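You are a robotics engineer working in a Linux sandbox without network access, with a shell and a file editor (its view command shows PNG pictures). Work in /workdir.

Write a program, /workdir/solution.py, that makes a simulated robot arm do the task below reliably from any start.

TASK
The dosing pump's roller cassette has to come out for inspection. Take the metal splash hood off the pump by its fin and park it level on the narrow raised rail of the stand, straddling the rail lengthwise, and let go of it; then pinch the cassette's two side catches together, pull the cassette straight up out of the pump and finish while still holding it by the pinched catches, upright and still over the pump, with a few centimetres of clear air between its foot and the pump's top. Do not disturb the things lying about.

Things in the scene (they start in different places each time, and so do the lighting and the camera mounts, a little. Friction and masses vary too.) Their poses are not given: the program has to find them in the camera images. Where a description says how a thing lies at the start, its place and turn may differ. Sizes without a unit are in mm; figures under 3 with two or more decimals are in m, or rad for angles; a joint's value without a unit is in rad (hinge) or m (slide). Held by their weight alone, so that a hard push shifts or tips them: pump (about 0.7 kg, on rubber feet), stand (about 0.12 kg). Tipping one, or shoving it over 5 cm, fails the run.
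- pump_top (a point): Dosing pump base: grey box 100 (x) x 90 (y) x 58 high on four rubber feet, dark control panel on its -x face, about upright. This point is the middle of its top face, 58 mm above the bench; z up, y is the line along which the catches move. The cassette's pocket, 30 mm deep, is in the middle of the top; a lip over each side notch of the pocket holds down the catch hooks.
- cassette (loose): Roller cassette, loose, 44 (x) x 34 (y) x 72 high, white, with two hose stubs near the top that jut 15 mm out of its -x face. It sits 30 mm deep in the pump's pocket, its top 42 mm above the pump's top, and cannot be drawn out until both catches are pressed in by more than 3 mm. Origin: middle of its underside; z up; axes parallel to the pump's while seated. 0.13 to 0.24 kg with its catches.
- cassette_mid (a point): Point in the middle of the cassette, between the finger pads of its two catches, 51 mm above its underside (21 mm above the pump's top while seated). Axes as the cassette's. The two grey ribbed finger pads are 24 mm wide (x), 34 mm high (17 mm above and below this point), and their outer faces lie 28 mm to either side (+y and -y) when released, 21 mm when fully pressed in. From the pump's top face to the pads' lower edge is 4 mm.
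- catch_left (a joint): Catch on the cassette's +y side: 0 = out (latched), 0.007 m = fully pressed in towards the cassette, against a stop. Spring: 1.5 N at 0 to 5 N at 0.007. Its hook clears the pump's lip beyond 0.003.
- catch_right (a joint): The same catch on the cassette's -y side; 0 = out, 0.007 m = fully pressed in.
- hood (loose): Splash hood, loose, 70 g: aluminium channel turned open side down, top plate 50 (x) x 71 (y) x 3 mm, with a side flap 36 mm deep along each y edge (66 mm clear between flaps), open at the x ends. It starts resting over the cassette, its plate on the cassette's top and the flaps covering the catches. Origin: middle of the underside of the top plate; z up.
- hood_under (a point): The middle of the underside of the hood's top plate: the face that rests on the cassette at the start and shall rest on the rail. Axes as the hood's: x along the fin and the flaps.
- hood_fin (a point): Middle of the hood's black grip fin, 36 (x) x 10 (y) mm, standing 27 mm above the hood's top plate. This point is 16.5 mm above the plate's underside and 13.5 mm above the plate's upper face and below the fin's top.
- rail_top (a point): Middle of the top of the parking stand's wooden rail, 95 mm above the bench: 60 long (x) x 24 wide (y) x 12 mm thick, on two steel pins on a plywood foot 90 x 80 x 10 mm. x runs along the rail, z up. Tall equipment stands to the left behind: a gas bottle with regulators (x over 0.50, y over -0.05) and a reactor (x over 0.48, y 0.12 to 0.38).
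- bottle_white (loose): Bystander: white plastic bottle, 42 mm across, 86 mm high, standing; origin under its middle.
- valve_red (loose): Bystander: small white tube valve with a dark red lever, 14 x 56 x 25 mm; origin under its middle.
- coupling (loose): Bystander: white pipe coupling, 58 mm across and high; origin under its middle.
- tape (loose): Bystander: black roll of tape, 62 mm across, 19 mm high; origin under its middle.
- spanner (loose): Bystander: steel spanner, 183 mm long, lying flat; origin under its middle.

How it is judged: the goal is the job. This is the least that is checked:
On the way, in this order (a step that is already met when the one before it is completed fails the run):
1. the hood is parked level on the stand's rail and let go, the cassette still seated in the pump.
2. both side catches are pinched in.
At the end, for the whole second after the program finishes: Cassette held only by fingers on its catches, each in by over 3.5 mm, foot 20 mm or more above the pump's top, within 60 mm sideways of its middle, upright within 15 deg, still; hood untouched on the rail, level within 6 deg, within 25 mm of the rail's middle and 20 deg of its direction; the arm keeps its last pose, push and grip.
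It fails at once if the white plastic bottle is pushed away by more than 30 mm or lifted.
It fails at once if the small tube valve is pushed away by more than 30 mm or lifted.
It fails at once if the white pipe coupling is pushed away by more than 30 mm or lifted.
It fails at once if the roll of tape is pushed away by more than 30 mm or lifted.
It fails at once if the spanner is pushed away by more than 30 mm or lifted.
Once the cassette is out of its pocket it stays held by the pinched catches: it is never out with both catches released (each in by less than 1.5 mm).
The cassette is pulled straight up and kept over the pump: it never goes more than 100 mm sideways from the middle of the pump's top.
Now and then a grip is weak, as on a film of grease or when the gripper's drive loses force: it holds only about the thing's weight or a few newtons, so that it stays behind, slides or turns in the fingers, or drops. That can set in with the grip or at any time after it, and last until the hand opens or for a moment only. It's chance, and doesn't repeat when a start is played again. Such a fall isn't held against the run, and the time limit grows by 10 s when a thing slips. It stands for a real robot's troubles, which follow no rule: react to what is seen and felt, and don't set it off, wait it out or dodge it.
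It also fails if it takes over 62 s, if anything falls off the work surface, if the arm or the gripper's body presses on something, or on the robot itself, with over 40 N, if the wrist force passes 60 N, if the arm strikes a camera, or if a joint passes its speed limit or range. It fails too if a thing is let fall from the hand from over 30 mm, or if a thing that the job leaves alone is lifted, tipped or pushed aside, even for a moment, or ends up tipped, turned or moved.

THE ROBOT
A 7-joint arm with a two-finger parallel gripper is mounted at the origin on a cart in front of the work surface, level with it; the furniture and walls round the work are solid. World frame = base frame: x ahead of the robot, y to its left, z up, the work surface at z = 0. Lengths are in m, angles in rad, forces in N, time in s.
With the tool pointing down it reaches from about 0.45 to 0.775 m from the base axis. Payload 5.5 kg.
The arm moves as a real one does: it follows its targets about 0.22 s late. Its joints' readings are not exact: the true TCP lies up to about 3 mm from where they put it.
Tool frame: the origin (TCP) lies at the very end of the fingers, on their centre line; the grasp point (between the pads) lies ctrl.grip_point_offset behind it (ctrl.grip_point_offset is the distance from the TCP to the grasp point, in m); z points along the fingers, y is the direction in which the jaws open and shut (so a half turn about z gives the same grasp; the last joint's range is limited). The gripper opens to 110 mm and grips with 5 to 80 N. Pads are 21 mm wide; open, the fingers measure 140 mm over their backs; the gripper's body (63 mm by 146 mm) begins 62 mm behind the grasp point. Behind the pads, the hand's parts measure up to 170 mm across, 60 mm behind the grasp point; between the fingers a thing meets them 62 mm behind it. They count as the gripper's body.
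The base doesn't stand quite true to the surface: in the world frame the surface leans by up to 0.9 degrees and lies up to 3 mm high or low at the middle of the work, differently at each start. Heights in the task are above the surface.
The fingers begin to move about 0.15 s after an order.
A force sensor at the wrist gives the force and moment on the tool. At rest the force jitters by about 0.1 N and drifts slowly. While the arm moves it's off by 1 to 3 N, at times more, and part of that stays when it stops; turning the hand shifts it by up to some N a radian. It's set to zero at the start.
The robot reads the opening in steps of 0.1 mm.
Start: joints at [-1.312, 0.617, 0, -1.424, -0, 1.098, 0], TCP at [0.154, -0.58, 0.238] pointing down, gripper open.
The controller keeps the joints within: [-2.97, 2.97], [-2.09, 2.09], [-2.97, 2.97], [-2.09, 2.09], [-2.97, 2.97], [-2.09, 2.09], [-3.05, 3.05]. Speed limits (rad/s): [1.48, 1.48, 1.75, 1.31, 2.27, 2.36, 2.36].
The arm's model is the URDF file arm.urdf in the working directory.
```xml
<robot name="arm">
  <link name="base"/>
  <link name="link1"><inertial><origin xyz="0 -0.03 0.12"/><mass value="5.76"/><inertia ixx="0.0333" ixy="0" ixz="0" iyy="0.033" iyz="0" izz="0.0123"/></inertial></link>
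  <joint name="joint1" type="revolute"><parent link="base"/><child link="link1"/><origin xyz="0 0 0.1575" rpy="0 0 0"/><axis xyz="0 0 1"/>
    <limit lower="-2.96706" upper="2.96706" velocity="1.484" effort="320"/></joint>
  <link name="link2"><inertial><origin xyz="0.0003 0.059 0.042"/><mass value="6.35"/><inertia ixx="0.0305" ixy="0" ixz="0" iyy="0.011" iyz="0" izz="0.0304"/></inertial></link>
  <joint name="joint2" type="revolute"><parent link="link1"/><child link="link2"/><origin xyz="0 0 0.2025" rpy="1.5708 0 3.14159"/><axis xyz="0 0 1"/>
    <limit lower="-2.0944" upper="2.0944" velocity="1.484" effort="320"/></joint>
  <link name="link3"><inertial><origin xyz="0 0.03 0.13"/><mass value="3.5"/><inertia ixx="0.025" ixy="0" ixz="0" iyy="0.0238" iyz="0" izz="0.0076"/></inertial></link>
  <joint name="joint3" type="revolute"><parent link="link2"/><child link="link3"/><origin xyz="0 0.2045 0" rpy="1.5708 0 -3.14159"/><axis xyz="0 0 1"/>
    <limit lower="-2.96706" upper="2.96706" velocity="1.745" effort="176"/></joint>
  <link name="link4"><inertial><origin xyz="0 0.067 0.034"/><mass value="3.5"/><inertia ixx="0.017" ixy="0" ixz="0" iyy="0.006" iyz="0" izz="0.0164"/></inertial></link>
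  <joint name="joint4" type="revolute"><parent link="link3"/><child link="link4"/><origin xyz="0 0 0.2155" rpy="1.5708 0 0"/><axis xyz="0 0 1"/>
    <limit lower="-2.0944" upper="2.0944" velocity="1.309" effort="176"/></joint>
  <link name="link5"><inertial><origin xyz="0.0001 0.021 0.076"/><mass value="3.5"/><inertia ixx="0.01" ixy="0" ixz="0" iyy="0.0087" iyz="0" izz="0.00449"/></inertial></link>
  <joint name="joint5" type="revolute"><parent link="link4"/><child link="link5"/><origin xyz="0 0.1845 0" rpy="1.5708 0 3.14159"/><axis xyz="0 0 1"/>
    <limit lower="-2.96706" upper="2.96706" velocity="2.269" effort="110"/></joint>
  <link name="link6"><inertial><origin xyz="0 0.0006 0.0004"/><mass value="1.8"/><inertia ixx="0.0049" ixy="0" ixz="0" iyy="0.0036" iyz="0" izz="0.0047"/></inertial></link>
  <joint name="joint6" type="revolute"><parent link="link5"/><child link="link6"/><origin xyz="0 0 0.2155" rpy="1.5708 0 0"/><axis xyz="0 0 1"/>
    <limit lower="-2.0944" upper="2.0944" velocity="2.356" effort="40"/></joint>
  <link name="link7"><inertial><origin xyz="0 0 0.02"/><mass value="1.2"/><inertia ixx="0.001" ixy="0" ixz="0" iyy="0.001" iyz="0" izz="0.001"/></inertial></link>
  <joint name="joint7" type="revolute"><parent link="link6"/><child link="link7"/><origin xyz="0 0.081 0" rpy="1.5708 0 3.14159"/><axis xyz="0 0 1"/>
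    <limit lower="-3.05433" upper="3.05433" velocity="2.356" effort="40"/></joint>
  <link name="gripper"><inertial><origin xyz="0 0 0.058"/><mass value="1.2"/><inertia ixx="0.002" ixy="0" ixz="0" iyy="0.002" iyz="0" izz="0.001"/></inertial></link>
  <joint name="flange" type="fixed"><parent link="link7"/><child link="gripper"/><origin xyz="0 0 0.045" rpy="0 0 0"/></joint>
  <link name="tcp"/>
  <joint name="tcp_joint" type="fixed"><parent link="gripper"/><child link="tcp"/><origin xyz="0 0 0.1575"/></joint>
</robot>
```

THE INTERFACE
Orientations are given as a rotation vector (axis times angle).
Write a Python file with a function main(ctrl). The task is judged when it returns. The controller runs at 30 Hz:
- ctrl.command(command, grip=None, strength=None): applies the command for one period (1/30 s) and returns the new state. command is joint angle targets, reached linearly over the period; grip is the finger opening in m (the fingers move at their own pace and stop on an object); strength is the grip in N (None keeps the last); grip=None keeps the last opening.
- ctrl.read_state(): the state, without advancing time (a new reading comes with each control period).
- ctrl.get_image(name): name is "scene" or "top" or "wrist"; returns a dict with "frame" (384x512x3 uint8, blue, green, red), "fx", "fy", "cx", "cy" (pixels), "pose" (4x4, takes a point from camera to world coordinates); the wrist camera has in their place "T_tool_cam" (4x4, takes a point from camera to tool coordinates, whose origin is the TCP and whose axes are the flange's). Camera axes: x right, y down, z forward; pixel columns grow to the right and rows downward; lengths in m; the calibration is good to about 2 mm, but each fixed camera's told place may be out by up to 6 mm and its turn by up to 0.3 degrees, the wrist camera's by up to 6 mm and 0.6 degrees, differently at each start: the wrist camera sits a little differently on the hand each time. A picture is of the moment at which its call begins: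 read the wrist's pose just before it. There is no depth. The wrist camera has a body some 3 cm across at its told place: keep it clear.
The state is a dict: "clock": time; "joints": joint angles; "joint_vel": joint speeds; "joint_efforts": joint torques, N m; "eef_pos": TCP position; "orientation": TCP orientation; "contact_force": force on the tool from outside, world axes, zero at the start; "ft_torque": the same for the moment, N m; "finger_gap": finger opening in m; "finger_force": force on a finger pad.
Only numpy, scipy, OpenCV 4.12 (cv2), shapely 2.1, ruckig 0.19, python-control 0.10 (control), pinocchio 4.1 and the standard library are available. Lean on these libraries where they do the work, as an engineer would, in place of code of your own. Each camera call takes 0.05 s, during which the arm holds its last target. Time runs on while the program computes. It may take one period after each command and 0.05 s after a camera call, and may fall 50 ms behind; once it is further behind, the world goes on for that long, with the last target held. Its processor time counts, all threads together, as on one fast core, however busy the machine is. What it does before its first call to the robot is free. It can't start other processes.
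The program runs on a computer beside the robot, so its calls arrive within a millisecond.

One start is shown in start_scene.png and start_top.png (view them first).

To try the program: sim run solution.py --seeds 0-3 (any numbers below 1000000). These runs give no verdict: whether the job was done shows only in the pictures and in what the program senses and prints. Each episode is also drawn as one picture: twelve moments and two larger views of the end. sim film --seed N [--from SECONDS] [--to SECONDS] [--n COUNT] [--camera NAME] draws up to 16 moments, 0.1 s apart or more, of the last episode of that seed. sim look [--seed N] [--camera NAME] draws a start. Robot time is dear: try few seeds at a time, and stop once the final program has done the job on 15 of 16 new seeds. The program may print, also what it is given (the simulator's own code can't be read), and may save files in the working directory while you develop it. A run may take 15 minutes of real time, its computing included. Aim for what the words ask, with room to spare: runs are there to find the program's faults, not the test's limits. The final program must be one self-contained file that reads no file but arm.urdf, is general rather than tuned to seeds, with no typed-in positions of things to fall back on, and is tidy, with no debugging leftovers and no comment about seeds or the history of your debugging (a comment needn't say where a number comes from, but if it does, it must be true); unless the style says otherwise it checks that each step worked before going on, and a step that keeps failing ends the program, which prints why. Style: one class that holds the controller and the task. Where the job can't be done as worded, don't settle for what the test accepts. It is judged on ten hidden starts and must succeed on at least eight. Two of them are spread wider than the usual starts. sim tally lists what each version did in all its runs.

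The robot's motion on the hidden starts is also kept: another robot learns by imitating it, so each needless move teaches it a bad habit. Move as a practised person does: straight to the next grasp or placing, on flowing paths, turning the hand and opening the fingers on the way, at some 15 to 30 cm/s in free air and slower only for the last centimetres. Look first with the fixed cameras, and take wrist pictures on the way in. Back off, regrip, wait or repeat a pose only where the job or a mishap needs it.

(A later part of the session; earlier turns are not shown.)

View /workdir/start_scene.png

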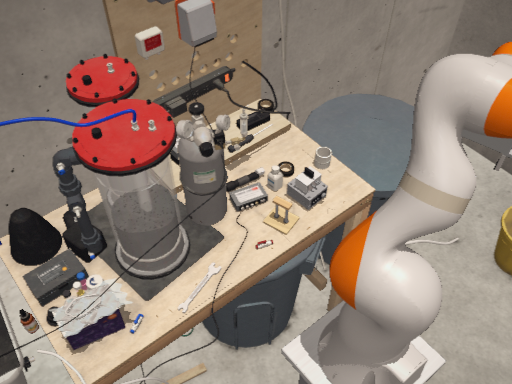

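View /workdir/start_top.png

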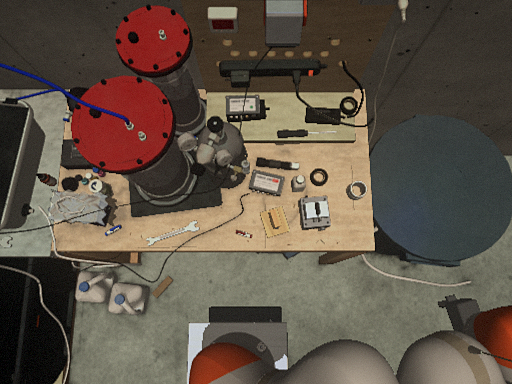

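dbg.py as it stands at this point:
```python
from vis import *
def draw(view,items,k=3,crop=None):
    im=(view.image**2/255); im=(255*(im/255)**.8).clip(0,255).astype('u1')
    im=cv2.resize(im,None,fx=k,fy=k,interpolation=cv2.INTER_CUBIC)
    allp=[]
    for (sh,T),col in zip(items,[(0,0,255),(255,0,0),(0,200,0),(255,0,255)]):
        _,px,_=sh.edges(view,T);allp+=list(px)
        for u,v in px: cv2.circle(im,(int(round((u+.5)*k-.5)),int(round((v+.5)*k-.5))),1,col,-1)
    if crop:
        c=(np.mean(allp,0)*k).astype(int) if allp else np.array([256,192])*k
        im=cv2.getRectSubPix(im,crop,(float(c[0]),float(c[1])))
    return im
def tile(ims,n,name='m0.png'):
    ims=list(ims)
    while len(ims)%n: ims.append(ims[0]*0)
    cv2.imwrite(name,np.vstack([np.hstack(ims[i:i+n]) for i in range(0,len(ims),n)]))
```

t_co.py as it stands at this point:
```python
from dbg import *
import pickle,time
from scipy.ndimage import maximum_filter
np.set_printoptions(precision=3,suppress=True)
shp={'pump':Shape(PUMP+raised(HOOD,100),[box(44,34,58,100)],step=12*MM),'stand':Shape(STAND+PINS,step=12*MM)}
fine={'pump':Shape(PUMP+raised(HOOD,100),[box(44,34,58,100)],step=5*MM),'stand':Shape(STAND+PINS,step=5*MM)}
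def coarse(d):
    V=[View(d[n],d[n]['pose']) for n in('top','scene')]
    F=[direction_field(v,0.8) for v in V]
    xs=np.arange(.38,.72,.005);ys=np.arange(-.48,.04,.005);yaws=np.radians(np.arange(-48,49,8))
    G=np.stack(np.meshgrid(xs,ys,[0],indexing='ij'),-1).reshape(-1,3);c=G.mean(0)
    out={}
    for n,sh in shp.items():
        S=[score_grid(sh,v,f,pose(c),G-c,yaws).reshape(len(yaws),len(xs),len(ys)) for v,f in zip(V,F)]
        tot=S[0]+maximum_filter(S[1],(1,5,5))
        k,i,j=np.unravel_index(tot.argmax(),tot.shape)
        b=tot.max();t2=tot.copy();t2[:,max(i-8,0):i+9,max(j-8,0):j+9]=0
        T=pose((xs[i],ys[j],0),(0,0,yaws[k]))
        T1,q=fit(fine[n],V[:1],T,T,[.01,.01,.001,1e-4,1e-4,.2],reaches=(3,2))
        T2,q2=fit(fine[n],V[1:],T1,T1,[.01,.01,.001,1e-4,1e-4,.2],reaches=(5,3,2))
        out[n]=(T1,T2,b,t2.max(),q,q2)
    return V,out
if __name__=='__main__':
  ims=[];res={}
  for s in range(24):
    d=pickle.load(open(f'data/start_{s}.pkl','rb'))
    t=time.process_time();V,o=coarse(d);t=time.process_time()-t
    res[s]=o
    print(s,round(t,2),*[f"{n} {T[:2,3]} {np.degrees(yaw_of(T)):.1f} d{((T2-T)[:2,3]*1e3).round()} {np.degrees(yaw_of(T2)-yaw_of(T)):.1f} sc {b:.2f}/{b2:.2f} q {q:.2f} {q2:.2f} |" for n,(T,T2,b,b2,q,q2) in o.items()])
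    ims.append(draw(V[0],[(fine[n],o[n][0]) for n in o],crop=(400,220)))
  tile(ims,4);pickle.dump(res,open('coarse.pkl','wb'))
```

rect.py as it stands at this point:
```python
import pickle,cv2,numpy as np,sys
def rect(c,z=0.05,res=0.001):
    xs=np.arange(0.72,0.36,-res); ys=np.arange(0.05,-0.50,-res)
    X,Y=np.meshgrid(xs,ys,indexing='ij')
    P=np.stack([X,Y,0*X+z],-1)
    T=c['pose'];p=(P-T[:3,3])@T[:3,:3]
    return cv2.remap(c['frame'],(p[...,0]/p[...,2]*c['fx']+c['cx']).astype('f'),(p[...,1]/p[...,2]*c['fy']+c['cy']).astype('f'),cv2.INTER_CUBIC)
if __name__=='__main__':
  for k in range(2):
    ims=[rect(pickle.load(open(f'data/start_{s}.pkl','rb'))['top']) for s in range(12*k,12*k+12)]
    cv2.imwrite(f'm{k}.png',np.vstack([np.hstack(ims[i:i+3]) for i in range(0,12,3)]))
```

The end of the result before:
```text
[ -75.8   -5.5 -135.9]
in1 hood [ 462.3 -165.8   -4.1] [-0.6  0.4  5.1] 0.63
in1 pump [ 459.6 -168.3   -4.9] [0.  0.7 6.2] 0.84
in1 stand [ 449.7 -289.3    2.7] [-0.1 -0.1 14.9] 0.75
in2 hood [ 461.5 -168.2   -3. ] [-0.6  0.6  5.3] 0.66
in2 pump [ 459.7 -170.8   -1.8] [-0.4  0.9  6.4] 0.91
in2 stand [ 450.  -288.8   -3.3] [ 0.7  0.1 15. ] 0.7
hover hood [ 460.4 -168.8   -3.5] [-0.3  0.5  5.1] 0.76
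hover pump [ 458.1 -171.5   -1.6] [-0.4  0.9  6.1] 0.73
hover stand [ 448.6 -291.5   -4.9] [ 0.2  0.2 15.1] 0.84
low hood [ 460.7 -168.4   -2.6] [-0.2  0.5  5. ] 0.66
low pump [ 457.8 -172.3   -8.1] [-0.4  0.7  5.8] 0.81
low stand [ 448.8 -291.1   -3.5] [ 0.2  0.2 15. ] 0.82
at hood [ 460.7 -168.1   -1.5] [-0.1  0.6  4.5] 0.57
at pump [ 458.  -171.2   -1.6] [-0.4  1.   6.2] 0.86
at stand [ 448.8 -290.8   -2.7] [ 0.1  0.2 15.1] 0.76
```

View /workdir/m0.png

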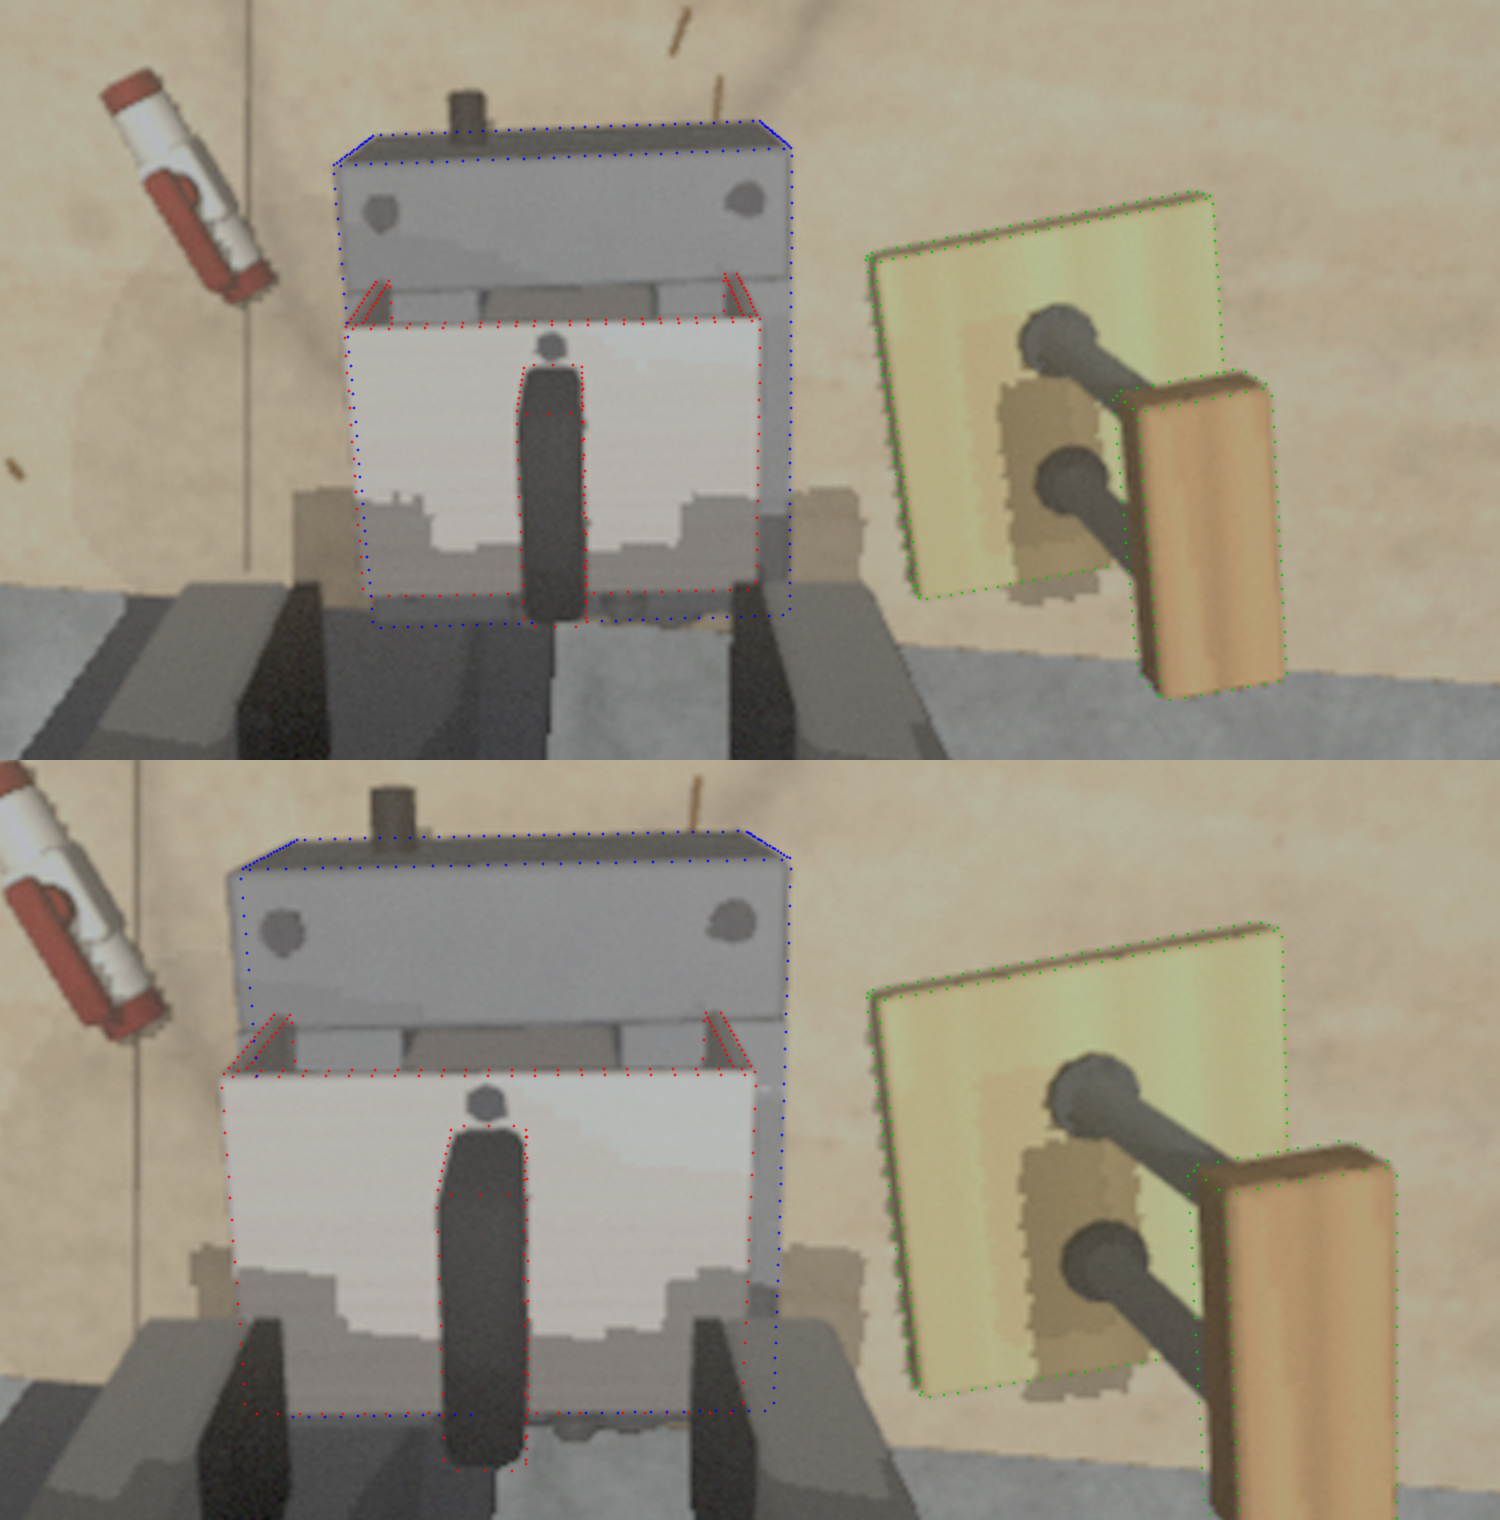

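```bash
cd /workdir; cat > t3.py <<'E'
from dbg import *
import pickle,sys
np.set_printoptions(precision=3,suppress=True,linewidth=200)
D=pickle.load(open(sys.argv[1],'rb'))
pics={t:(st,c) for t,st,c in D['pics']}
# feature-track bundle adjustment on still views
tags=['hover','low','at','lifted','over','near','left','cas','cas2','cas3','end']
G={t:cv2.createCLAHE(3).apply(cv2.cvtColor(pics[t][1]['frame'],cv2.COLOR_BGR2GRAY)) for t in tags}
def pads(gap): return Shape([box(21,3,-26,0,y=s*(gap/MM+3)/2) for s in(-1,1)],step=1.4*MM,outline_only=True)
class V2(View):
    k1=0
    def project(s,points):
        p=(points-s.pose[:3,3])@s.pose[:3,:3];n=p[...,:2]/p[...,2:]
        return n*(1+s.k1*(n*n).sum(-1,keepdims=True))*s.focal+s.centre
hood=Shape(raised(HOOD[:1]+HOOD[2:],100),raised(HOOD[1:2],100),step=3*MM);pump=Shape(PUMP,raised(HOOD,100)+[box(44,34,58,100)],step=3*MM);pump2=Shape(PUMP,[box(44,56,58,100)],step=3*MM);stand=Shape(STAND,PINS,step=3*MM)
st0=D['d']['wrist']
obs=[]
T0={'hood':pose((.4607,-.1681,-.0015),(0,0,.087)),'pump':pose((.458,-.1712,-.0016),(0,0,.107)),'stand':pose((.4488,-.291,-.003),(0,0,.263))}
def add(t,n,sh):
    st,c=pics[t];tool=pose(st['eef_pos'],st['orientation']);v=V2(c,tool@D['mount']);g=st['finger_gap']/MM
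    v.blockers=[(tool,[box(22,16,-75,0,y=s*(g/2+7.5)) for s in(-1,1)]+[box(64,150,-150,-73)])]
    if t in('lifted','over','near','c1','c2'): v.blockers.append((tool,[box(54,75,-30,42)]))
    T,q=fit(sh,[v],T0[n],T0[n],[.01,.01,.01,.005,.005,.1],reaches=(4,3,2,2))
    p,px,nn=sh.edges(v,T);s,f=v.match(px,nn,2);obs.append((n,tool,v,p[f],s[f],nn[f]));print(t,n,T[:3,3]*1e3,q)
for t in('hover','low','at'): add(t,'hood',hood);add(t,'pump',pump)
for t in('over','near','left','cas','cas2'): add(t,'pump',pump2)
for t in('hover','low','at','lifted','over'): add(t,'stand',stand)
for c,g in [(st0,.11055)]+[(pics[t][1],pics[t][0]['finger_gap']) for t in('hover','cas','left')]:
    v=V2(c,D['mount']);p,px,nn=pads(g).edges(v,np.eye(4));s,f=v.match(px,nn,3);obs.append(('pad',np.eye(4),v,p[f],s[f],nn[f]))
    T,q=fit(pads(g),[v],np.eye(4),np.eye(4),[.004]*3+[.0001]*3);print('pad',g,T[:3,3]*1e3,q)
f0=v.focal.copy();c0=v.centre.copy()
for name,w in(('none',[1e3]*4),('f',[.01,1e3,1e3,1e3]),('k1',[1e3,1e3,1e3,.01]),('f,k1',[.01,1e3,1e3,.01]),('all',[.01]*4)):
  def res(x):
    M=D['mount']@pose(x[:3]*1e-3,x[3:6]*1e-2);r=[]
    Ts={n:T0[n]@pose(x[10+6*i:13+6*i]*1e-3,x[13+6*i:16+6*i]*1e-2) for i,n in enumerate(T0)};Ts['pad']=np.eye(4)
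    for n,tool,v,p,s,nn in obs:
        v.pose=tool@M;v.focal=f0*(1+x[6]/100);v.centre=c0+x[7:9];v.k1=x[9]/100
        r.append(((v.project(apply(Ts[n],p))-s)*nn).sum(1))
    res.Ts=Ts
    return np.r_[np.concatenate(r),x[6:10]*w]
  o=least_squares(res,np.zeros(28),loss='soft_l1',f_scale=.4);res(o.x)
  print(name,round(o.cost,1),'mount',o.x[:6],'intr',o.x[6:10],[res.Ts[n][2,3].round(4) for n in T0])
E
python3 t3.py data/ex_470.pkl
```

```text
hover hood [ 461.259 -168.363   -3.423] 0.7533333333333333
hover pump [ 458.284 -171.096   -1.341] 0.7555555555555555
low hood [ 461.449 -168.099   -2.493] 0.7463768115942029
low pump [ 458.258 -171.022   -1.872] 0.9477611940298507
at hood [ 461.45  -167.925   -2.05 ] 0.6086956521739131
at pump [ 458.045 -170.825   -1.912] 0.7704918032786885
over pump [ 459.442 -169.074   -2.189] 0.78125
near pump [ 459.464 -169.215   -1.9  ] 0.75
left pump [ 459.449 -168.946   -1.506] 0.8446601941747572
cas pump [ 458.327 -170.791   -2.078] 0.8697916666666666
cas2 pump [ 458.118 -170.624   -1.521] 0.8012820512820513
hover stand [ 448.557 -291.537   -4.868] 0.8408163265306122
low stand [ 448.763 -291.053   -3.541] 0.8218623481781376
at stand [ 448.712 -290.829   -2.876] 0.7960199004975125
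lifted stand [ 448.679 -291.149   -4.007] 0.8177777777777778
over stand [ 448.144 -289.457  -10.209] 0.6776859504132231
pad 0.11055 [ 0.    -0.001 -0.001] 0.9857142857142858
pad 0.04499 [0.32  0.042 0.572] 0.9928571428571429
pad 0.06996000000000001 [0.071 0.027 0.176] 1.0
pad 0.04499 [0.293 0.053 0.543] 1.0
none 493.4 mount [-0.146 -0.736  0.105 -0.535 -0.048 -0.511] intr [0. 0. 0. 0.] [np.float64(-0.0022), np.float64(-0.0007), np.float64(-0.003)]
f 493.3 mount [-0.17  -0.717 -0.07  -0.519 -0.034 -0.515] intr [0.124 0.    0.    0.   ] [np.float64(-0.0023), np.float64(-0.0008), np.float64(-0.0032)]
k1 493.3 mount [-0.133 -0.732  0.078 -0.534 -0.055 -0.502] intr [0.    0.    0.    0.099] [np.float64(-0.0022), np.float64(-0.0007), np.float64(-0.0031)]
f,k1 493.2 mount [-0.157 -0.707 -0.144 -0.514 -0.039 -0.504] intr [0.152 0.    0.    0.13 ] [np.float64(-0.0023), np.float64(-0.0009), np.float64(-0.0033)]
all 485.0 mount [ 0.068 -0.638  0.835 -1.376  0.429 -0.397] intr [-0.26   2.129  3.126 -0.417] [np.float64(-0.0024), np.float64(-0.0012), np.float64(-0.002)]
```

```bash
cd /workdir; cat > solution.py <<'E'
"""Park the dosing pump's splash hood on its stand, then pull the roller cassette by its catches.

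Things are found by matching the edges of box models to the pictures: roughly in the fixed cameras, then
finely in wrist pictures taken on the way in. Overlapping jerk-limited strokes make the paths flow.
The "hand" frame is the tool frame turned over, so that its z points up like that of the things it grips.
"""
import itertools
from collections import namedtuple

import cv2
import numpy as np
import pinocchio as pin
import ruckig
from scipy.optimize import least_squares
from scipy.spatial.transform import Rotation

MM = 1e-3
DT = 1 / 30
TRIES = 4

FREE_SPEED, NEAR_SPEED, PULL_SPEED, TOUCH_SPEED = 0.28, 0.12, 0.07, 0.007
TURN_RADIUS = 0.25              # path length that a radian of turning counts for
BUMP_FORCE, TOUCH_FORCE, JAM_FORCE = 20.0, 3.5, 7.0

PUMP_TOP, HOOD_SEAT, CASSETTE_SEAT, RAIL_TOP = 58 * MM, 100 * MM, 28 * MM, 95 * MM
FLAP_DEPTH, FIN_MIDDLE, FIN_TOP = 36 * MM, 16.5 * MM, 30 * MM
CATCH_MIDDLE, CASSETTE_HEIGHT = 51 * MM, 72 * MM
FIN_GRIP_HEIGHT = 9 * MM        # fingertips over the hood's origin
CARRY_HEIGHT = 150 * MM         # hood's origin over the bench: the flaps clear all that stands in the way
LOOK_HEIGHT = 220 * MM
CLEAR_AIR = 40 * MM

Shape = namedtuple("Shape", "points tangents face_a face_b solids outline_only")
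View = namedtuple("View", "image focal centre pose blockers")
Stroke = namedtuple("Stroke", "start profile change length")
Grip = namedtuple("Grip", "name shape opening narrowest widest strength")


# ---------------------------------------------------------------- geometry

def pose(xyz=(0, 0, 0), rotvec=(0, 0, 0)):
    T = np.eye(4)
    T[:3, :3] = cv2.Rodrigues(np.array(rotvec, float))[0]
    T[:3, 3] = xyz
    return T


def up(height):
    return pose((0, 0, height))


def apply(T, points):
    return points @ T[:3, :3].T + T[:3, 3]


def relative(frame, T):
    return np.linalg.solve(frame, T)


def coordinates(T):
    """x, y, z, yaw, pitch and roll of a pose."""
    return np.r_[T[:3, 3], Rotation.from_matrix(T[:3, :3]).as_euler("ZYX")]


def from_coordinates(c):
    return pose(c[:3], Rotation.from_euler("ZYX", c[3:]).as_rotvec())


def tilt(T):
    return np.degrees(np.arccos(np.clip(T[2, 2], -1, 1)))


def levelled(T, height=None):
    c = coordinates(T)
    return pose((c[0], c[1], c[2] if height is None else height), (0, 0, c[3]))


def grid(xs, ys, zs):
    return np.stack(np.meshgrid(xs, ys, zs), -1).reshape(-1, 3)


def span(half, step):
    return np.arange(-half, half + step / 2, step)


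def turns(yaws, pitches=(0,), rolls=(0,)):
    return Rotation.from_euler("ZYX", list(itertools.product(yaws, pitches, rolls)), degrees=True).as_matrix()


# ---------------------------------------------------------------- models, in mm

def box(size_x, size_y, z0, z1, x=0, y=0):
    return MM * np.array([[x - size_x / 2, y - size_y / 2, z0], [x + size_x / 2, y + size_y / 2, z1]])


def raised(boxes, height):
    return [b + (0, 0, height) for b in boxes]


def make_shape(boxes, covers=(), discs=(), step=4 * MM, outline_only=False):
    """Points along the edges of boxes and of level discs (radius, height). Covers only hide edges."""
    rows = []
    for corners, axis, i, j in itertools.product(boxes, range(3), (0, 1), (0, 1)):
        a, b = (axis + 1) % 3, (axis + 2) % 3
        length = corners[1, axis] - corners[0, axis]
        count = int(length / step)
        for k in range(count):
            row = np.zeros((4, 3))
            row[0, [axis, a, b]] = corners[0, axis] + length * (k + 0.5) / count, corners[i, a], corners[j, b]
            row[1, axis], row[2, a], row[3, b] = 1, 2 * i - 1, 2 * j - 1
            rows.append(row)
    for radius, height in discs:
        for angle in np.arange(0, 2 * np.pi, step / radius):
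            c, s = np.cos(angle), np.sin(angle)
            rows.append([(radius * c, radius * s, height), (-s, c, 0), (0, 0, 1), (0, 0, 1)])
    return Shape(*np.array(rows).transpose(1, 0, 2), np.array([*boxes, *covers]), outline_only)


def finger_pads(gap):
    return make_shape([box(21, 3, -0.5, 25.5, y=s * (gap / MM + 3) / 2) for s in (-1, 1)],
                      step=1.5 * MM, outline_only=True)


def hand_boxes(gap):
    return np.array([box(23, 17, -1, 75, y=s * (gap / MM + 15) / 2) for s in (-1, 1)] + [box(65, 170, 73, 110)])


PUMP_BOXES = [box(100, 90, 4, 58)]
HOOD_BOXES = [box(50, 71, 0, 3), box(36, 10, 3, 30)] + [box(50, 2.5, -36, 0, y=s * 34.25) for s in (-1, 1)]
CASSETTE_BOXES = [box(44, 34, 0, 72)]
CATCH_BOXES = [box(24, 3, 34, 68, y=s * 26.5) for s in (-1, 1)]
STAND_BOXES = [box(90, 80, 0, 10), box(60, 24, 83, 95)]
PIN_BOXES = [box(8, 8, 10, 83, x=s * 19) for s in (-1, 1)]
SEATED_BOXES = raised(CASSETTE_BOXES + CATCH_BOXES, CASSETTE_SEAT)
TOP_DISC = 13.5 * MM

HOODED_PUMP = make_shape(PUMP_BOXES + raised(HOOD_BOXES, HOOD_SEAT), SEATED_BOXES, step=7 * MM)
COVERED_PUMP = make_shape(PUMP_BOXES, SEATED_BOXES + raised(HOOD_BOXES, HOOD_SEAT))
OPEN_PUMP = make_shape(PUMP_BOXES + SEATED_BOXES, discs=[(TOP_DISC, HOOD_SEAT)])
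BARE_PUMP = make_shape(PUMP_BOXES)
STAND = make_shape(STAND_BOXES, PIN_BOXES)
FAR_STAND = make_shape(STAND_BOXES + PIN_BOXES, step=7 * MM)
HOOD = make_shape(HOOD_BOXES, step=3.5 * MM, outline_only=True)
CASSETTE = make_shape(CASSETTE_BOXES, discs=[(TOP_DISC, CASSETTE_HEIGHT)], step=2.5 * MM)

FIN_GRIP = Grip("hood", HOOD, 40 * MM, 7 * MM, 13 * MM, 15.0)
CATCH_GRIP = Grip("cassette", CASSETTE, 70 * MM, 37 * MM, 44 * MM, 25.0)
TURN_OVER = pose(rotvec=(0, np.pi, 0))

# How far a pose is expected to be off: x, y, z in m, then turns about x, y, z in rad.
STANDING = (0.01, 0.01, 0.004, 0.005, 0.005, 0.1)
SEEN_FROM_AFAR = (0.01, 0.01, 0.0005, 0.001, 0.001, 0.2)
FALLEN = (0.01, 0.01, 0.01, 0.2, 0.2, 0.2)
IN_FINGERS = (0.003, 0.0005, 0.005, 0.005, 0.08, 0.005)
CAMERA_MOUNT = (0.004, 0.004, 0.004, 0.006, 0.006, 0.006)


# ---------------------------------------------------------------- vision

def make_view(shot, camera_pose, blockers=()):
    return View(shot["frame"].astype(np.float32), np.array([shot["fx"], shot["fy"]]),
                np.array([shot["cx"], shot["cy"]]), camera_pose, list(blockers))


def project(view, points):
    p = (points - view.pose[:3, 3]) @ view.pose[:3, :3]
    return p[..., :2] / np.maximum(p[..., 2:], MM) * view.focal + view.centre


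def colours_at(view, points):
    u, v = np.rint(project(view, points)).astype(int).T
    rows, columns = view.image.shape[:2]
    inside = (u >= 0) & (u < columns) & (v >= 0) & (v < rows)
    return np.where(inside[:, None], view.image[v % rows, u % columns], np.nan)


def looks_black(view, points):
    return colours_at(view, points).max(1) < 0.4 * np.percentile(view.image[::4, ::4], 95)


def looks_wooden(view, points):
    blue, _, red = colours_at(view, points).T
    return red > 1.25 * blue + 10


def hidden(eye, points, boxes):
    """Which of the points have a box between them and the eye."""
    ray = (eye - points + 1e-9).T
    a = (boxes[:, 0, :, None] + 0.05 * MM - points.T) / ray
    b = (boxes[:, 1, :, None] - 0.05 * MM - points.T) / ray
    enter, leave = np.minimum(a, b).max(1), np.maximum(a, b).min(1)
    return ((enter < leave) & (leave > 0) & (enter < 1)).any(0)


def visible_edges(shape, view, T):
    """The edge points of a shape at pose T that the view shows, with their pixels and image normals."""
    eye = relative(T, view.pose)[:3, 3]
    a, b = (((eye - shape.points) * face).sum(1) > 0 for face in (shape.face_a, shape.face_b))
    keep = np.flatnonzero(a ^ b if shape.outline_only else a | b)
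    keep = keep[~hidden(eye, shape.points[keep], shape.solids)]
    for frame, boxes in view.blockers:
        keep = keep[~hidden(relative(frame, view.pose)[:3, 3], apply(relative(frame, T), shape.points[keep]), boxes)]
    points = shape.points[keep]
    pixels = project(view, apply(T, points))
    along = project(view, apply(T, points + MM * shape.tangents[keep])) - pixels
    normals = along[:, ::-1] * (1, -1) / (np.linalg.norm(along, axis=1, keepdims=True) + 1e-9)
    inside = ((pixels > 4) & (pixels < np.array(view.image.shape[1::-1]) - 5)).all(1)
    return points[inside], pixels[inside], normals[inside]


def match_edges(view, pixels, normals, reach):
    """The best picture edge within reach along each normal, to a fraction of a pixel, and whether there is one."""
    across = pixels[:, None] + np.arange(-reach - 2, reach + 3)[:, None] * normals[:, None]
    tangents = (normals[:, ::-1] * (1, -1))[:, None]
    colours = sum(cv2.remap(view.image, (across + s * tangents).astype(np.float32), None, cv2.INTER_LINEAR,
                            borderMode=cv2.BORDER_REPLICATE) for s in (-1.2, 0, 1.2)) / 3
    strength = np.linalg.norm(colours[:, 2:] - colours[:, :-2], axis=2)
    left, mid, right = strength[:, :-2], strength[:, 1:-1], strength[:, 2:]
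    offsets = np.arange(-reach, reach + 1)
    merit = ((mid >= left) & (mid > right) & (mid > 6)) * np.sqrt(mid) * np.exp(-(offsets / reach) ** 2)
    best = np.arange(len(merit)), merit.argmax(1)
    found = merit[best] > 0
    curvature = np.where(found, (left - 2 * mid + right)[best], -1)
    shift = offsets[best[1]] + 0.5 * (left - right)[best] / curvature
    return pixels + shift[:, None] * normals, found


def fit(shape, views, start, spread, reaches=(5, 3, 2)):
    """Refine a pose until the shape's edges lie on the pictures'. Returns it and the share that do."""
    spread = np.array(spread)

    def place(x):
        T = pose(start[:3, 3] + x[:3] * spread[:3], x[3:] * spread[3:])
        T[:3, :3] = T[:3, :3] @ start[:3, :3]
        return T

    def misses(x):
        T = place(x)
        return np.concatenate([((project(v, apply(T, p)) - seen) * n).sum(1) for v, p, seen, n in matches])

    def residuals(x, scale):
        e = misses(x) / scale
        return np.r_[0.5 * np.sign(e) * np.sqrt(np.log1p(e * e)), x]

    x = np.zeros(6)
    for reach in reaches:
        matches, total = [], 0
        for view in views:
            points, pixels, normals = visible_edges(shape, view, place(x))
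            if len(points):
                seen, found = match_edges(view, pixels, normals, reach)
                matches.append((view, points[found], seen[found], normals[found]))
                total += len(points)
        if total < 20:
            return start, 0.0
        x = least_squares(residuals, x, args=(reach / 4,), method="lm", xtol=1e-2, ftol=1e-2).x
    return place(x), np.sum(np.abs(misses(x)) < 1.0) / total


def edge_directions(view, blur):
    """At each pixel, the doubled angle of the edge normal as a vector whose length grows to 1 with contrast."""
    image = cv2.sqrt(view.image * 255)
    gx, gy = (cv2.Sobel(image, cv2.CV_32F, *d, scale=0.25) for d in ((1, 0), (0, 1)))
    xx, yy, xy = (cv2.transform(a * b, np.ones((1, 3))) for a, b in ((gx, gx), (gy, gy), (gx, gy)))
    contrast = xx + yy + 20.0 ** 2
    return cv2.GaussianBlur(cv2.merge([(xx - yy) / contrast, 2 * xy / contrast]), (0, 0), blur)


def search(shape, views, places, rotations, blur, anchor=(0, 0, 0), count=1):
    """The best distinct poses among all that put the shape's anchor point at a place with a rotation."""
    if not len(places):
        return []
    middle = places.mean(0)
    scores = np.zeros((len(rotations), len(places)))
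    for view in views:
        directions = edge_directions(view, blur)
        camera = np.block([[np.diag(view.focal), view.centre[:, None]], [0, 0, 1]]) @ view.pose[:3, :3].T
        shifts = (camera @ (places - middle).T).astype(np.float32)[:, None]
        for k, R in enumerate(rotations):
            T = pose(middle - R @ anchor)
            T[:3, :3] = R
            points, _, normals = visible_edges(shape, view, T)
            if len(points) < 10:
                continue
            every = len(points) // 90 + 1
            u, v, w = (camera @ (apply(T, points[::every]) - view.pose[:3, 3]).T).astype(np.float32)[..., None] + shifts
            seen = cv2.remap(directions, u / w, v / w, cv2.INTER_NEAREST)
            nx, ny = normals[::every].T.astype(np.float32)
            scores[k] += ((nx * nx - ny * ny) @ seen[..., 0] + 2 * nx * ny @ seen[..., 1]) / len(nx)
    poses = []
    for _ in range(count):
        k, i = np.unravel_index(scores.argmax(), scores.shape)
        T = pose(places[i] - rotations[k] @ anchor)
        T[:3, :3] = rotations[k]
        poses.append(T)
        alike = np.einsum("kij,ij->k", rotations, rotations[k]) > 1 + 2 * np.cos(0.3)
        scores[np.ix_(alike, np.linalg.norm(places - places[i], axis=1) < 15 * MM)] = -1
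    return poses


def best_fit(shape, views, starts, spread, reaches=(5, 3, 2)):
    return max((fit(shape, views, T, spread, reaches) for T in starts), key=lambda r: r[1], default=(None, 0.0))


def locate_near(shape, views, guess, radius, spread=STANDING):
    """Find a thing that stands within a radius of the guess: a search in the last view, then a fit to all."""
    steps = span(radius, 2 * MM)
    starts = search(shape, views[-1:], guess[:3, 3] + grid(steps, steps, [0]),
                    turns(span(4, 2)) @ guess[:3, :3], blur=1.5)
    return best_fit(shape, views, starts, spread)


def calibrate_wrist_camera(shot, gap):
    """The camera's pose in the hand frame, corrected by where the black finger pads appear."""
    view, pads = make_view(shot, TURN_OVER @ shot["T_tool_cam"]), finger_pads(gap)
    places = grid(span(9 * MM, 0.6 * MM), span(9 * MM, 0.6 * MM), span(5 * MM, 2.5 * MM))
    starts = search(pads, [view], places, turns([0]), blur=1.2)
    T, quality = best_fit(pads, [view], starts, CAMERA_MOUNT, reaches=(5, 4, 3, 2))
    return relative(T, view.pose), quality


# ---------------------------------------------------------------- the job

class Mishap(Exception):
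    """A step went wrong and can be tried again."""


class Failure(Exception):
    """The job can't go on."""


class CassetteJob:
    def __init__(self, ctrl):
        cv2.setNumThreads(1)
        self.model = pin.buildModelFromUrdf("arm.urdf")
        self.data = self.model.createData()
        self.tcp = self.model.getFrameId("tcp")
        self.ctrl = ctrl
        self.state = ctrl.read_state()
        self.joints = np.array(self.state["joints"])
        self.goal = coordinates(self.hand())
        self.strokes = []
        self.path_time = 0.0
        self.commanded_at = self.state["clock"]
        self.opening, self.strength = None, None
        self.held = None            # the Grip in use
        self.in_hand = None         # pose of the held thing in the hand frame
        self.mount = self.pump = self.stand = self.hood = self.cassette = None
        self.views = []

    def run(self):
        self.survey()
        self.keep_trying("park the hood", self.park_hood, self.recover_hood)
        self.keep_trying("pull the cassette", self.pull_cassette, self.recover_cassette)

    def keep_trying(self, what, action, recover):
        for attempt in range(TRIES):
            try:
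                if attempt:
                    recover()
                return action()
            except Mishap as mishap:
                print(f"{self.state['clock']:.1f} s: {mishap}")
                self.halt()
        raise Failure(f"could not {what} in {TRIES} tries")

    # ------------------------------------------------------------ motion

    def hand(self):
        return pose(self.state["eef_pos"], self.state["orientation"]) @ TURN_OVER

    def move(self, target, speed):
        """Add a straight stroke from the last goal to a hand pose. Returns the path time at which it ends."""
        change = coordinates(target) - self.goal
        length = max(np.linalg.norm(change[:3]), TURN_RADIUS * np.linalg.norm(change[3:]), 1e-6)
        limits = ruckig.InputParameter(1)
        limits.target_position, limits.max_velocity = [length], [speed]
        limits.max_acceleration, limits.max_jerk = [0.8], [6.0]
        profile = ruckig.Trajectory(1)
        ruckig.Ruckig(1).calculate(limits, profile)
        self.strokes.append(Stroke(self.path_time, profile, change, length))
        self.goal = self.goal + change
        return self.path_time + profile.duration

    def solve_joints(self, hand):
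        """Inverse kinematics near the last targets, with the elbow kept up (joint 3 stays still)."""
        tool, free, joints = hand @ TURN_OVER, [0, 1, 3, 4, 5, 6], self.joints.copy()
        for _ in range(3):
            pin.framesForwardKinematics(self.model, self.data, joints)
            now = self.data.oMf[self.tcp]
            error = np.r_[tool[:3, 3] - now.translation, pin.log3(tool[:3, :3] @ now.rotation.T)]
            jacobian = pin.computeFrameJacobian(self.model, self.data, joints, self.tcp, pin.LOCAL_WORLD_ALIGNED)
            joints[free] += np.linalg.solve(jacobian[:, free], error)
        if np.linalg.norm(error) > MM or (np.abs(joints) > self.model.upperPositionLimit - 0.02).any():
            raise Failure("the next pose is out of the arm's reach")
        return joints

    def step(self):
        """One control period along the strokes. Time spent on a picture is made up, so the pace stays even."""
        behind = self.ctrl.read_state()["clock"] - self.commanded_at
        self.path_time += DT + np.clip(behind, 0, 1.5 * DT)
        self.strokes = [s for s in self.strokes if self.path_time < s.start + s.profile.duration]
        to_go = sum(s.change * (1 - s.profile.at_time(self.path_time - s.start)[0][0] / s.length)
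                    for s in self.strokes)
        self.joints = self.solve_joints(from_coordinates(self.goal - to_go))
        self.state = self.ctrl.command(self.joints, grip=self.opening, strength=self.strength)
        self.commanded_at = self.state["clock"]

    def follow(self, until):
        """Go on until a path time, feeling for bumps and for the loss of what is held."""
        while self.path_time < until:
            self.step()
            self.check_grip()
            if not self.held and np.linalg.norm(self.state["contact_force"]) > BUMP_FORCE:
                raise Mishap("the hand bumped into something")

    def arrive(self, tolerance=2 * MM):
        """Go on until the lagging arm has reached the goal."""
        deadline = max([s.start + s.profile.duration for s in self.strokes] + [self.path_time]) + 1.0
        while self.strokes or np.linalg.norm(self.state["eef_pos"] - self.goal[:3]) > tolerance:
            if self.path_time > deadline:
                raise Mishap("the hand is held up short of its goal")
            self.follow(self.path_time + DT / 2)

    def halt(self):
        self.strokes = []
        self.goal = coordinates(self.hand())

    def force_up(self):
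        return self.state["contact_force"][2]

    # ------------------------------------------------------------ gripping

    def close_on(self, grip, in_hand):
        self.opening, self.strength = 0.0, grip.strength
        deadline, firm = self.path_time + 1.0, 0
        while firm < 3:
            if self.path_time > deadline:
                raise Mishap(f"no firm grip on the {grip.name}")
            self.step()
            fits = grip.narrowest < self.state["finger_gap"] < grip.widest
            firm = firm + 1 if fits and self.state["finger_force"] > 0.7 * grip.strength else 0
        self.held, self.in_hand = grip, in_hand

    def check_grip(self):
        if self.held and not self.held.narrowest < self.state["finger_gap"] < self.held.widest:
            name, self.held = self.held.name, None
            raise Mishap(f"the {name} slipped out of the grip")

    def let_go(self, grip):
        self.held, self.opening = None, grip.opening
        deadline = self.path_time + 1.0
        while self.state["finger_gap"] < (grip.widest + grip.opening) / 2:
            if self.path_time > deadline:
                raise Failure("the fingers don't open")
            self.step()

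    def set_down(self, support):
        """Lower the held thing until it is felt to rest. Support is where its origin then should be."""
        target = support @ np.linalg.inv(self.in_hand)
        slow_from = self.move(up(4 * MM) @ target, NEAR_SPEED)
        forces = [self.force_up()]
        for until in (slow_from, None):
            until = until or self.move(up(-6 * MM) @ target, TOUCH_SPEED) + 0.3
            while self.path_time < until:
                self.follow(self.path_time + DT / 2)
                if self.force_up() > np.median(forces[-15:]) + TOUCH_FORCE:
                    self.halt()
                    self.goal[2] += 0.3 * MM
                    return
                forces.append(self.force_up())
        raise Mishap(f"felt nothing under the {self.held.name}")

    # ------------------------------------------------------------ looking

    def look(self):
        """Take a wrist picture and add it to the recent views."""
        self.state = self.ctrl.read_state()
        hand = self.hand()
        blockers = [(hand, hand_boxes(self.state["finger_gap"]))]
        if self.held:
            blockers.append((hand @ self.in_hand, self.held.shape.solids))
        self.views.append(make_view(self.ctrl.get_image("wrist"), hand @ self.mount, blockers))
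        return self.views[-1]

    def look_at_held(self):
        """Take a wrist picture and update from it how the held thing sits in the fingers."""
        view = self.look()._replace(pose=self.mount, blockers=[(np.eye(4), hand_boxes(self.state["finger_gap"]))])
        shape = self.held.shape
        T, quality = fit(shape, [view], self.in_hand, IN_FINGERS)
        if quality < 0.6:
            pivot = np.array([0, 0, self.ctrl.grip_point_offset])
            places = pivot + grid(span(6 * MM, 1.5 * MM), [0], np.arange(-30, 8, 1.5) * MM)
            starts = search(shape, [view], places, turns([0], span(24, 6)), blur=1.5,
                            anchor=apply(np.linalg.inv(self.in_hand), pivot), count=2)
            T, quality = best_fit(shape, [view], [T] + starts, IN_FINGERS)
        self.trust(quality, f"the {self.held.name} in the fingers")
        self.in_hand = T

    @staticmethod
    def trust(quality, what):
        if quality < 0.4:
            raise Mishap(f"can't make out {what}")

    def survey(self):
        """Find the pump and the stand with the fixed cameras, and calibrate the wrist camera."""
        shots = [self.ctrl.get_image(name) for name in ("top", "scene", "wrist")]
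        top, scene = (make_view(shot, shot["pose"]) for shot in shots[:2])
        self.mount, quality = calibrate_wrist_camera(shots[2], self.state["finger_gap"])
        if quality < 0.5:
            raise Failure("the wrist camera doesn't show the finger pads")

        bench = grid(np.arange(0.36, 0.76, 0.004), np.arange(-0.52, 0.08, 0.004), [0])
        yaws = turns(np.arange(-90, 90, 7.5))
        places = bench[looks_black(top, bench + (0, 0, HOOD_SEAT + FIN_MIDDLE))]
        starts = search(HOODED_PUMP, [top], places, yaws, blur=0.8, count=2)
        self.pump, quality = best_fit(HOODED_PUMP, [top], starts, SEEN_FROM_AFAR, reaches=(3, 2))
        if quality < 0.45:
            raise Failure("the top camera doesn't show the pump with its hood on")

        # The two cameras are made to agree on the pump, so that both can vote on the less distinct stand.
        from_side, _ = locate_near(HOODED_PUMP, [scene], self.pump, 26 * MM, SEEN_FROM_AFAR)
        scene = scene._replace(pose=pose(self.pump[:3, 3] - from_side[:3, 3]) @ scene.pose)
        places = bench[np.linalg.norm(bench - self.pump[:3, 3], axis=1) > 0.08]
        for view in (top, scene):
            places = places[looks_wooden(view, places + (0, 0, RAIL_TOP))]
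        starts = search(FAR_STAND, [top, scene], places, yaws, blur=0.8, count=2)
        self.stand, quality = best_fit(FAR_STAND, [top, scene], starts, SEEN_FROM_AFAR, reaches=(3, 2))
        if quality < 0.4:
            raise Failure("the fixed cameras don't show the stand")
        self.hood = self.pump @ up(HOOD_SEAT)
        self.hood_on_pump = True

    def sight_hood(self, first):
        """Improve the hood's pose with a new wrist picture, and while it is on the pump, the pump's too."""
        self.look()
        views = self.views[-3:]
        if self.hood_on_pump and first:
            pump, quality = locate_near(HOODED_PUMP, views[-1:], self.pump, 22 * MM)
            self.trust(quality, "the pump")
            self.stand = pose(pump[:3, 3] - self.pump[:3, 3]) @ self.stand
            self.pump, self.hood = pump, pump @ up(HOOD_SEAT)
        elif self.hood_on_pump:
            self.pump, _ = fit(COVERED_PUMP, views, self.pump, STANDING, reaches=(3, 2))
        self.hood, quality = fit(HOOD, views, self.hood, STANDING, reaches=(6, 3, 2))
        self.trust(quality, "the hood")

    # ------------------------------------------------------------ the hood

    def park_hood(self):
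        self.grasp_hood()
        self.carry_hood()
        self.set_down(levelled(self.stand @ up(RAIL_TOP)))
        self.hood = self.hand() @ self.in_hand
        self.let_go(FIN_GRIP)
        self.follow(self.move(up(FIN_TOP + 15 * MM) @ from_coordinates(self.goal), NEAR_SPEED * 1.5) - 0.1)
        self.hood, quality = fit(HOOD, [self.look()], self.hood, FALLEN)
        self.trust(quality, "the parked hood")
        print("parked", coordinates(relative(self.stand @ up(RAIL_TOP), self.hood)).round(4))

    def grasp_hood(self):
        self.opening = FIN_GRIP.opening
        self.views = []

        def over_fin(height):
            return levelled(self.hood) @ up(height)

        end = self.move(over_fin(FIN_TOP + 35 * MM), FREE_SPEED)
        for lead in (0.45, 0.15):
            self.follow(end - lead)
            self.sight_hood(first=not self.views)
            self.move(over_fin(FIN_TOP + 35 * MM), NEAR_SPEED)
        end = self.move(over_fin(FIN_GRIP_HEIGHT), NEAR_SPEED)
        self.follow(end - 0.35)
        self.sight_hood(first=False)
        self.move(over_fin(FIN_GRIP_HEIGHT), NEAR_SPEED)
        self.arrive(4 * MM)
        self.close_on(FIN_GRIP, up(-FIN_GRIP_HEIGHT))

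    def carry_hood(self):
        def carried(T):
            return levelled(T, self.pump[2, 3] + CARRY_HEIGHT) @ np.linalg.inv(self.in_hand)

        self.follow(self.move(carried(self.hood), NEAR_SPEED * 1.5) - 0.05)
        self.look_at_held()
        end = self.move(carried(self.stand), FREE_SPEED)
        for lead in (0.4, 0.1):
            self.follow(end - lead)
            self.look_at_held()
            self.stand, quality = locate_near(STAND, self.views[-3:], self.stand, 8 * MM)
            self.move(carried(self.stand), NEAR_SPEED)
        self.trust(quality, "the stand")

    def recover_hood(self):
        raise Failure("todo")

    # ------------------------------------------------------------ the cassette

    def pull_cassette(self):
        grip_height = CATCH_MIDDLE - self.ctrl.grip_point_offset
        self.opening = CATCH_GRIP.opening
        self.views = []

        def over_seat(height):
            return levelled(self.pump @ up(CASSETTE_SEAT + height))

        end = self.move(over_seat(CASSETTE_HEIGHT + 45 * MM), FREE_SPEED)
        for lead in (0.4, 0.1):
            self.follow(end - lead)
            self.look()
            self.pump, quality = locate_near(OPEN_PUMP, self.views, self.pump, 6 * MM)
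            self.move(over_seat(CASSETTE_HEIGHT + 45 * MM), NEAR_SPEED)
        self.trust(quality, "the cassette in the pump")
        end = self.move(over_seat(grip_height), NEAR_SPEED)
        self.follow(end - 0.45)
        self.look()
        self.pump, quality = fit(OPEN_PUMP, self.views, self.pump, STANDING, reaches=(3, 2))
        self.move(over_seat(grip_height), NEAR_SPEED)
        self.arrive(3 * MM)
        self.close_on(CATCH_GRIP, up(-grip_height))
        end = self.move(up(PUMP_TOP - CASSETTE_SEAT + CLEAR_AIR) @ from_coordinates(self.goal), PULL_SPEED)
        for lead in (0.6, 0.2, -0.2, -0.5):
            self.follow(end - lead)
            self.look_at_held()

    def recover_cassette(self):
        raise Failure("todo")


def main(ctrl):
    try:
        CassetteJob(ctrl).run()
        print("Done: the hood is parked and the cassette is held clear of the pump.")
    except Failure as failure:
        print(f"Stopped: {failure}.")
E
cat > dbg.py <<'E'
import sys; sys.path.insert(0,'/workdir')
from solution import *
import solution as S, pickle, time
np.set_printoptions(precision=1,suppress=True,linewidth=220)
def fmt(T):
    if T is None: return 'None'
    c=coordinates(T);return '[%6.1f %6.1f %6.1f | %5.1f %4.1f %4.1f]'%(*(c[:3]*1e3),*np.degrees(c[3:]))
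def draw(view,items,k=3,crop=None):
    im=(255*(view.image/255)**.8).clip(0,255).astype('u1')
    im=cv2.resize(im,None,fx=k,fy=k,interpolation=cv2.INTER_CUBIC)
    allp=[]
    for (sh,T),col in zip(items,[(0,0,255),(255,0,0),(0,200,0),(255,0,255)]):
        _,px,_=visible_edges(sh,view,T);allp+=list(px)
        for u,v in px: cv2.circle(im,(int(round((u+.5)*k-.5)),int(round((v+.5)*k-.5))),1,col,-1)
    if crop:
        c=((np.max(allp,0)+np.min(allp,0))/2*k).astype(int) if allp else np.array([256,192])*k
        im=cv2.getRectSubPix(im,crop,(float(c[0]),float(c[1])))
    return im
def tile(ims,n,name='m0.png'):
    ims=list(ims)
    while len(ims)%n: ims.append(ims[0]*0)
    cv2.imwrite(name,np.vstack([np.hstack(ims[i:i+n]) for i in range(0,len(ims),n)]))
E
cat > t_sv.py <<'E'
from dbg import *
import glob
class C:
    grip_point_offset=.0125
    def __init__(s,d): s.d=d
    def read_state(s): return s.d['state']
    def get_image(s,n): return s.d[n]
old=pickle.load(open('coarse.pkl','rb'))
bf=S.best_fit;Q=[]
def b2(*a,**k):
    r=bf(*a,**k);Q.append(round(float(r[1]),2));return r
S.best_fit=b2
for s in range(24):
    j=CassetteJob(C(pickle.load(open(f'data/start_{s}.pkl','rb'))));Q.clear()
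    t=time.process_time();j.survey();t=time.process_time()-t
    print(s,round(t,2),fmt(relative(old[s]['pump'][0],j.pump)),fmt(relative(old[s]['stand'][0],j.stand)),j.mount[:3,3]*1e3,Q)
E
export OMP_NUM_THREADS=1; python3 t_sv.py
```

```text
0 0.29 [   2.0   -0.6   -0.1 |   4.0 -0.0  0.0] [   0.7    1.4   -0.3 |   0.2 -0.0 -0.0] [ 78.8  -5.7 135.2] [0.98, 0.74, 0.82, 0.73]
1 0.46 [   0.2   -0.1    0.1 |  -0.2  0.0 -0.0] [  -0.8    4.1   -0.1 |   1.3 -0.0  0.0] [ 77.9 -12.1 136.1] [1.0, 0.83, 0.82, 0.73]
2 0.31 [   0.2   -0.0    0.1 |  -0.1 -0.0  0.0] [   3.8   -1.3    0.2 |  -0.6  0.0  0.0] [ 80.1  -7.3 137.7] [0.98, 0.82, 0.81, 0.83]
3 0.31 [  -0.2   -0.3    0.1 |   0.5 -0.0  0.0] [   1.7    0.5   -0.0 |  -1.8 -0.0  0.0] [ 75.2  -7.6 134.5] [0.98, 0.87, 0.86, 0.74]
4 0.17 [  -0.0   -0.3    0.1 |   0.6  0.0 -0.0] [  -3.3   -1.1   -0.1 |   0.8  0.0  0.0] [ 74.7  -7.9 141.7] [0.95, 0.75, 0.86, 0.73]
5 0.29 [   0.2   -0.2    0.1 |  -0.2  0.0 -0.0] [  -0.2    2.0   -0.1 |  -1.1  0.0  0.0] [ 71.6  -6.4 139.7] [0.99, 0.85, 0.86, 0.81]
6 0.3 [  -0.5   -0.1    0.1 |   2.2 -0.0 -0.0] [   0.4    1.4   -0.2 |   1.1  0.0  0.0] [ 75.6  -6.  132.7] [0.98, 0.83, 0.8, 0.76]
7 0.36 [   0.1    1.0    0.1 |  -0.8 -0.0  0.0] [   1.5   -2.3   -0.1 |  -1.6  0.0  0.0] [ 75.6 -10.  135.8] [0.95, 0.79, 0.76, 0.72]
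8 0.34 [   0.1   -0.1    0.1 |  -0.1  0.0 -0.0] [   1.2    2.2   -0.0 |   0.9  0.0  0.0] [ 77.1 -10.3 135.7] [0.98, 0.86, 0.87, 0.74]
9 0.35 [  -0.8   -0.1    0.0 |  -0.5  0.0 -0.0] [  -0.1    0.9   -0.1 |  -3.3 -0.0  0.0] [ 75.8  -5.5 135.3] [0.98, 0.86, 0.77, 0.78]
10 0.47 [   0.2    0.1    0.1 |   0.2  0.0 -0.0] [   1.2   -0.1   -0.1 |  -1.9  0.0  0.0] [ 79.2 -11.6 139.8] [0.99, 0.79, 0.8, 0.84]
11 0.38 [   0.1   -0.3    0.2 |   0.5 -0.0 -0.0] [  -1.7    1.7   -0.0 |  -3.4  0.0 -0.0] [ 80.5  -6.7 139. ] [0.98, 0.85, 0.78, 0.76]
12 0.28 [   0.5   -0.5    0.1 |   1.0 -0.0 -0.0] [   2.6    0.2    0.0 |   1.1 -0.0  0.0] [ 73.7  -8.2 133.2] [0.99, 0.85, 0.75, 0.8]
13 0.26 [   0.3   -0.3   -0.0 |  -0.0  0.0  0.0] [   0.4    0.7   -0.2 |  -0.9  0.0  0.0] [ 75.9  -5.1 134.3] [0.98, 0.81, 0.74, 0.79]
14 0.39 [  -0.0    0.0   -0.0 |   0.0  0.0  0.0] [   0.2    1.8   -0.0 |   0.4 -0.0  0.0] [ 78.3  -6.1 135.8] [0.99, 0.89, 0.82, 0.83]
15 0.2 [   0.0    0.0    0.1 |  -0.0 -0.0 -0.0] [  -1.1    3.4   -0.3 |   1.5  0.0  0.0] [ 74.3 -13.3 133.4] [0.99, 0.91, 0.76, 0.82]
16 0.27 [  -0.0    0.1    0.0 |   0.3 -0.0  0.0] [   0.5    1.9   -0.2 |  -0.8  0.0 -0.0] [ 78.7  -8.9 133.8] [0.98, 0.81, 0.75, 0.75]
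17 0.55 [  -0.4   -0.7    0.0 |  -1.3 -0.0  0.0] [   0.1    2.4    0.0 |  -0.8  0.0  0.0] [ 72.2  -9.1 133.2] [0.95, 0.83, 0.79, 0.74]
18 0.42 [  -0.1   -0.2    0.0 |   0.2  0.0 -0.0] [  -0.7    0.0   -0.1 |  -2.0 -0.0 -0.0] [ 79.   -6.9 132.8] [0.98, 0.91, 0.87, 0.74]
19 0.35 [   0.4   -1.2   -0.0 |  -0.3  0.0  0.0] [   0.6    2.0   -0.1 |  -1.2  0.0  0.0] [ 77.4 -11.  136.8] [0.98, 0.73, 0.82, 0.74]
20 0.31 [  -0.5   -0.4    0.1 |   1.1 -0.0  0.0] [  -0.3    0.6   -0.0 |  -0.4 -0.0 -0.0] [ 75.3  -7.6 134.7] [0.99, 0.79, 0.76, 0.72]
21 0.31 [   0.3   -0.2   -0.0 |   0.4  0.0  0.0] [   2.5    0.4   -0.3 |   2.3  0.0  0.0] [ 73.8  -8.2 135.6] [0.92, 0.79, 0.81, 0.78]
22 0.28 [   0.0    0.2   -0.0 |   0.1  0.0  0.0] [   4.2    3.8    0.0 |   0.4 -0.0  0.0] [ 78.   -7.4 138.9] [0.98, 0.77, 0.88, 0.72]
23 0.59 [   2.0   -0.2    0.0 |  -2.1 -0.0 -0.0] [  -1.8    0.6   -0.2 |  -0.1 -0.0  0.0] [ 76.7  -7.6 132.2] [0.98, 0.81, 0.8, 0.76]
```

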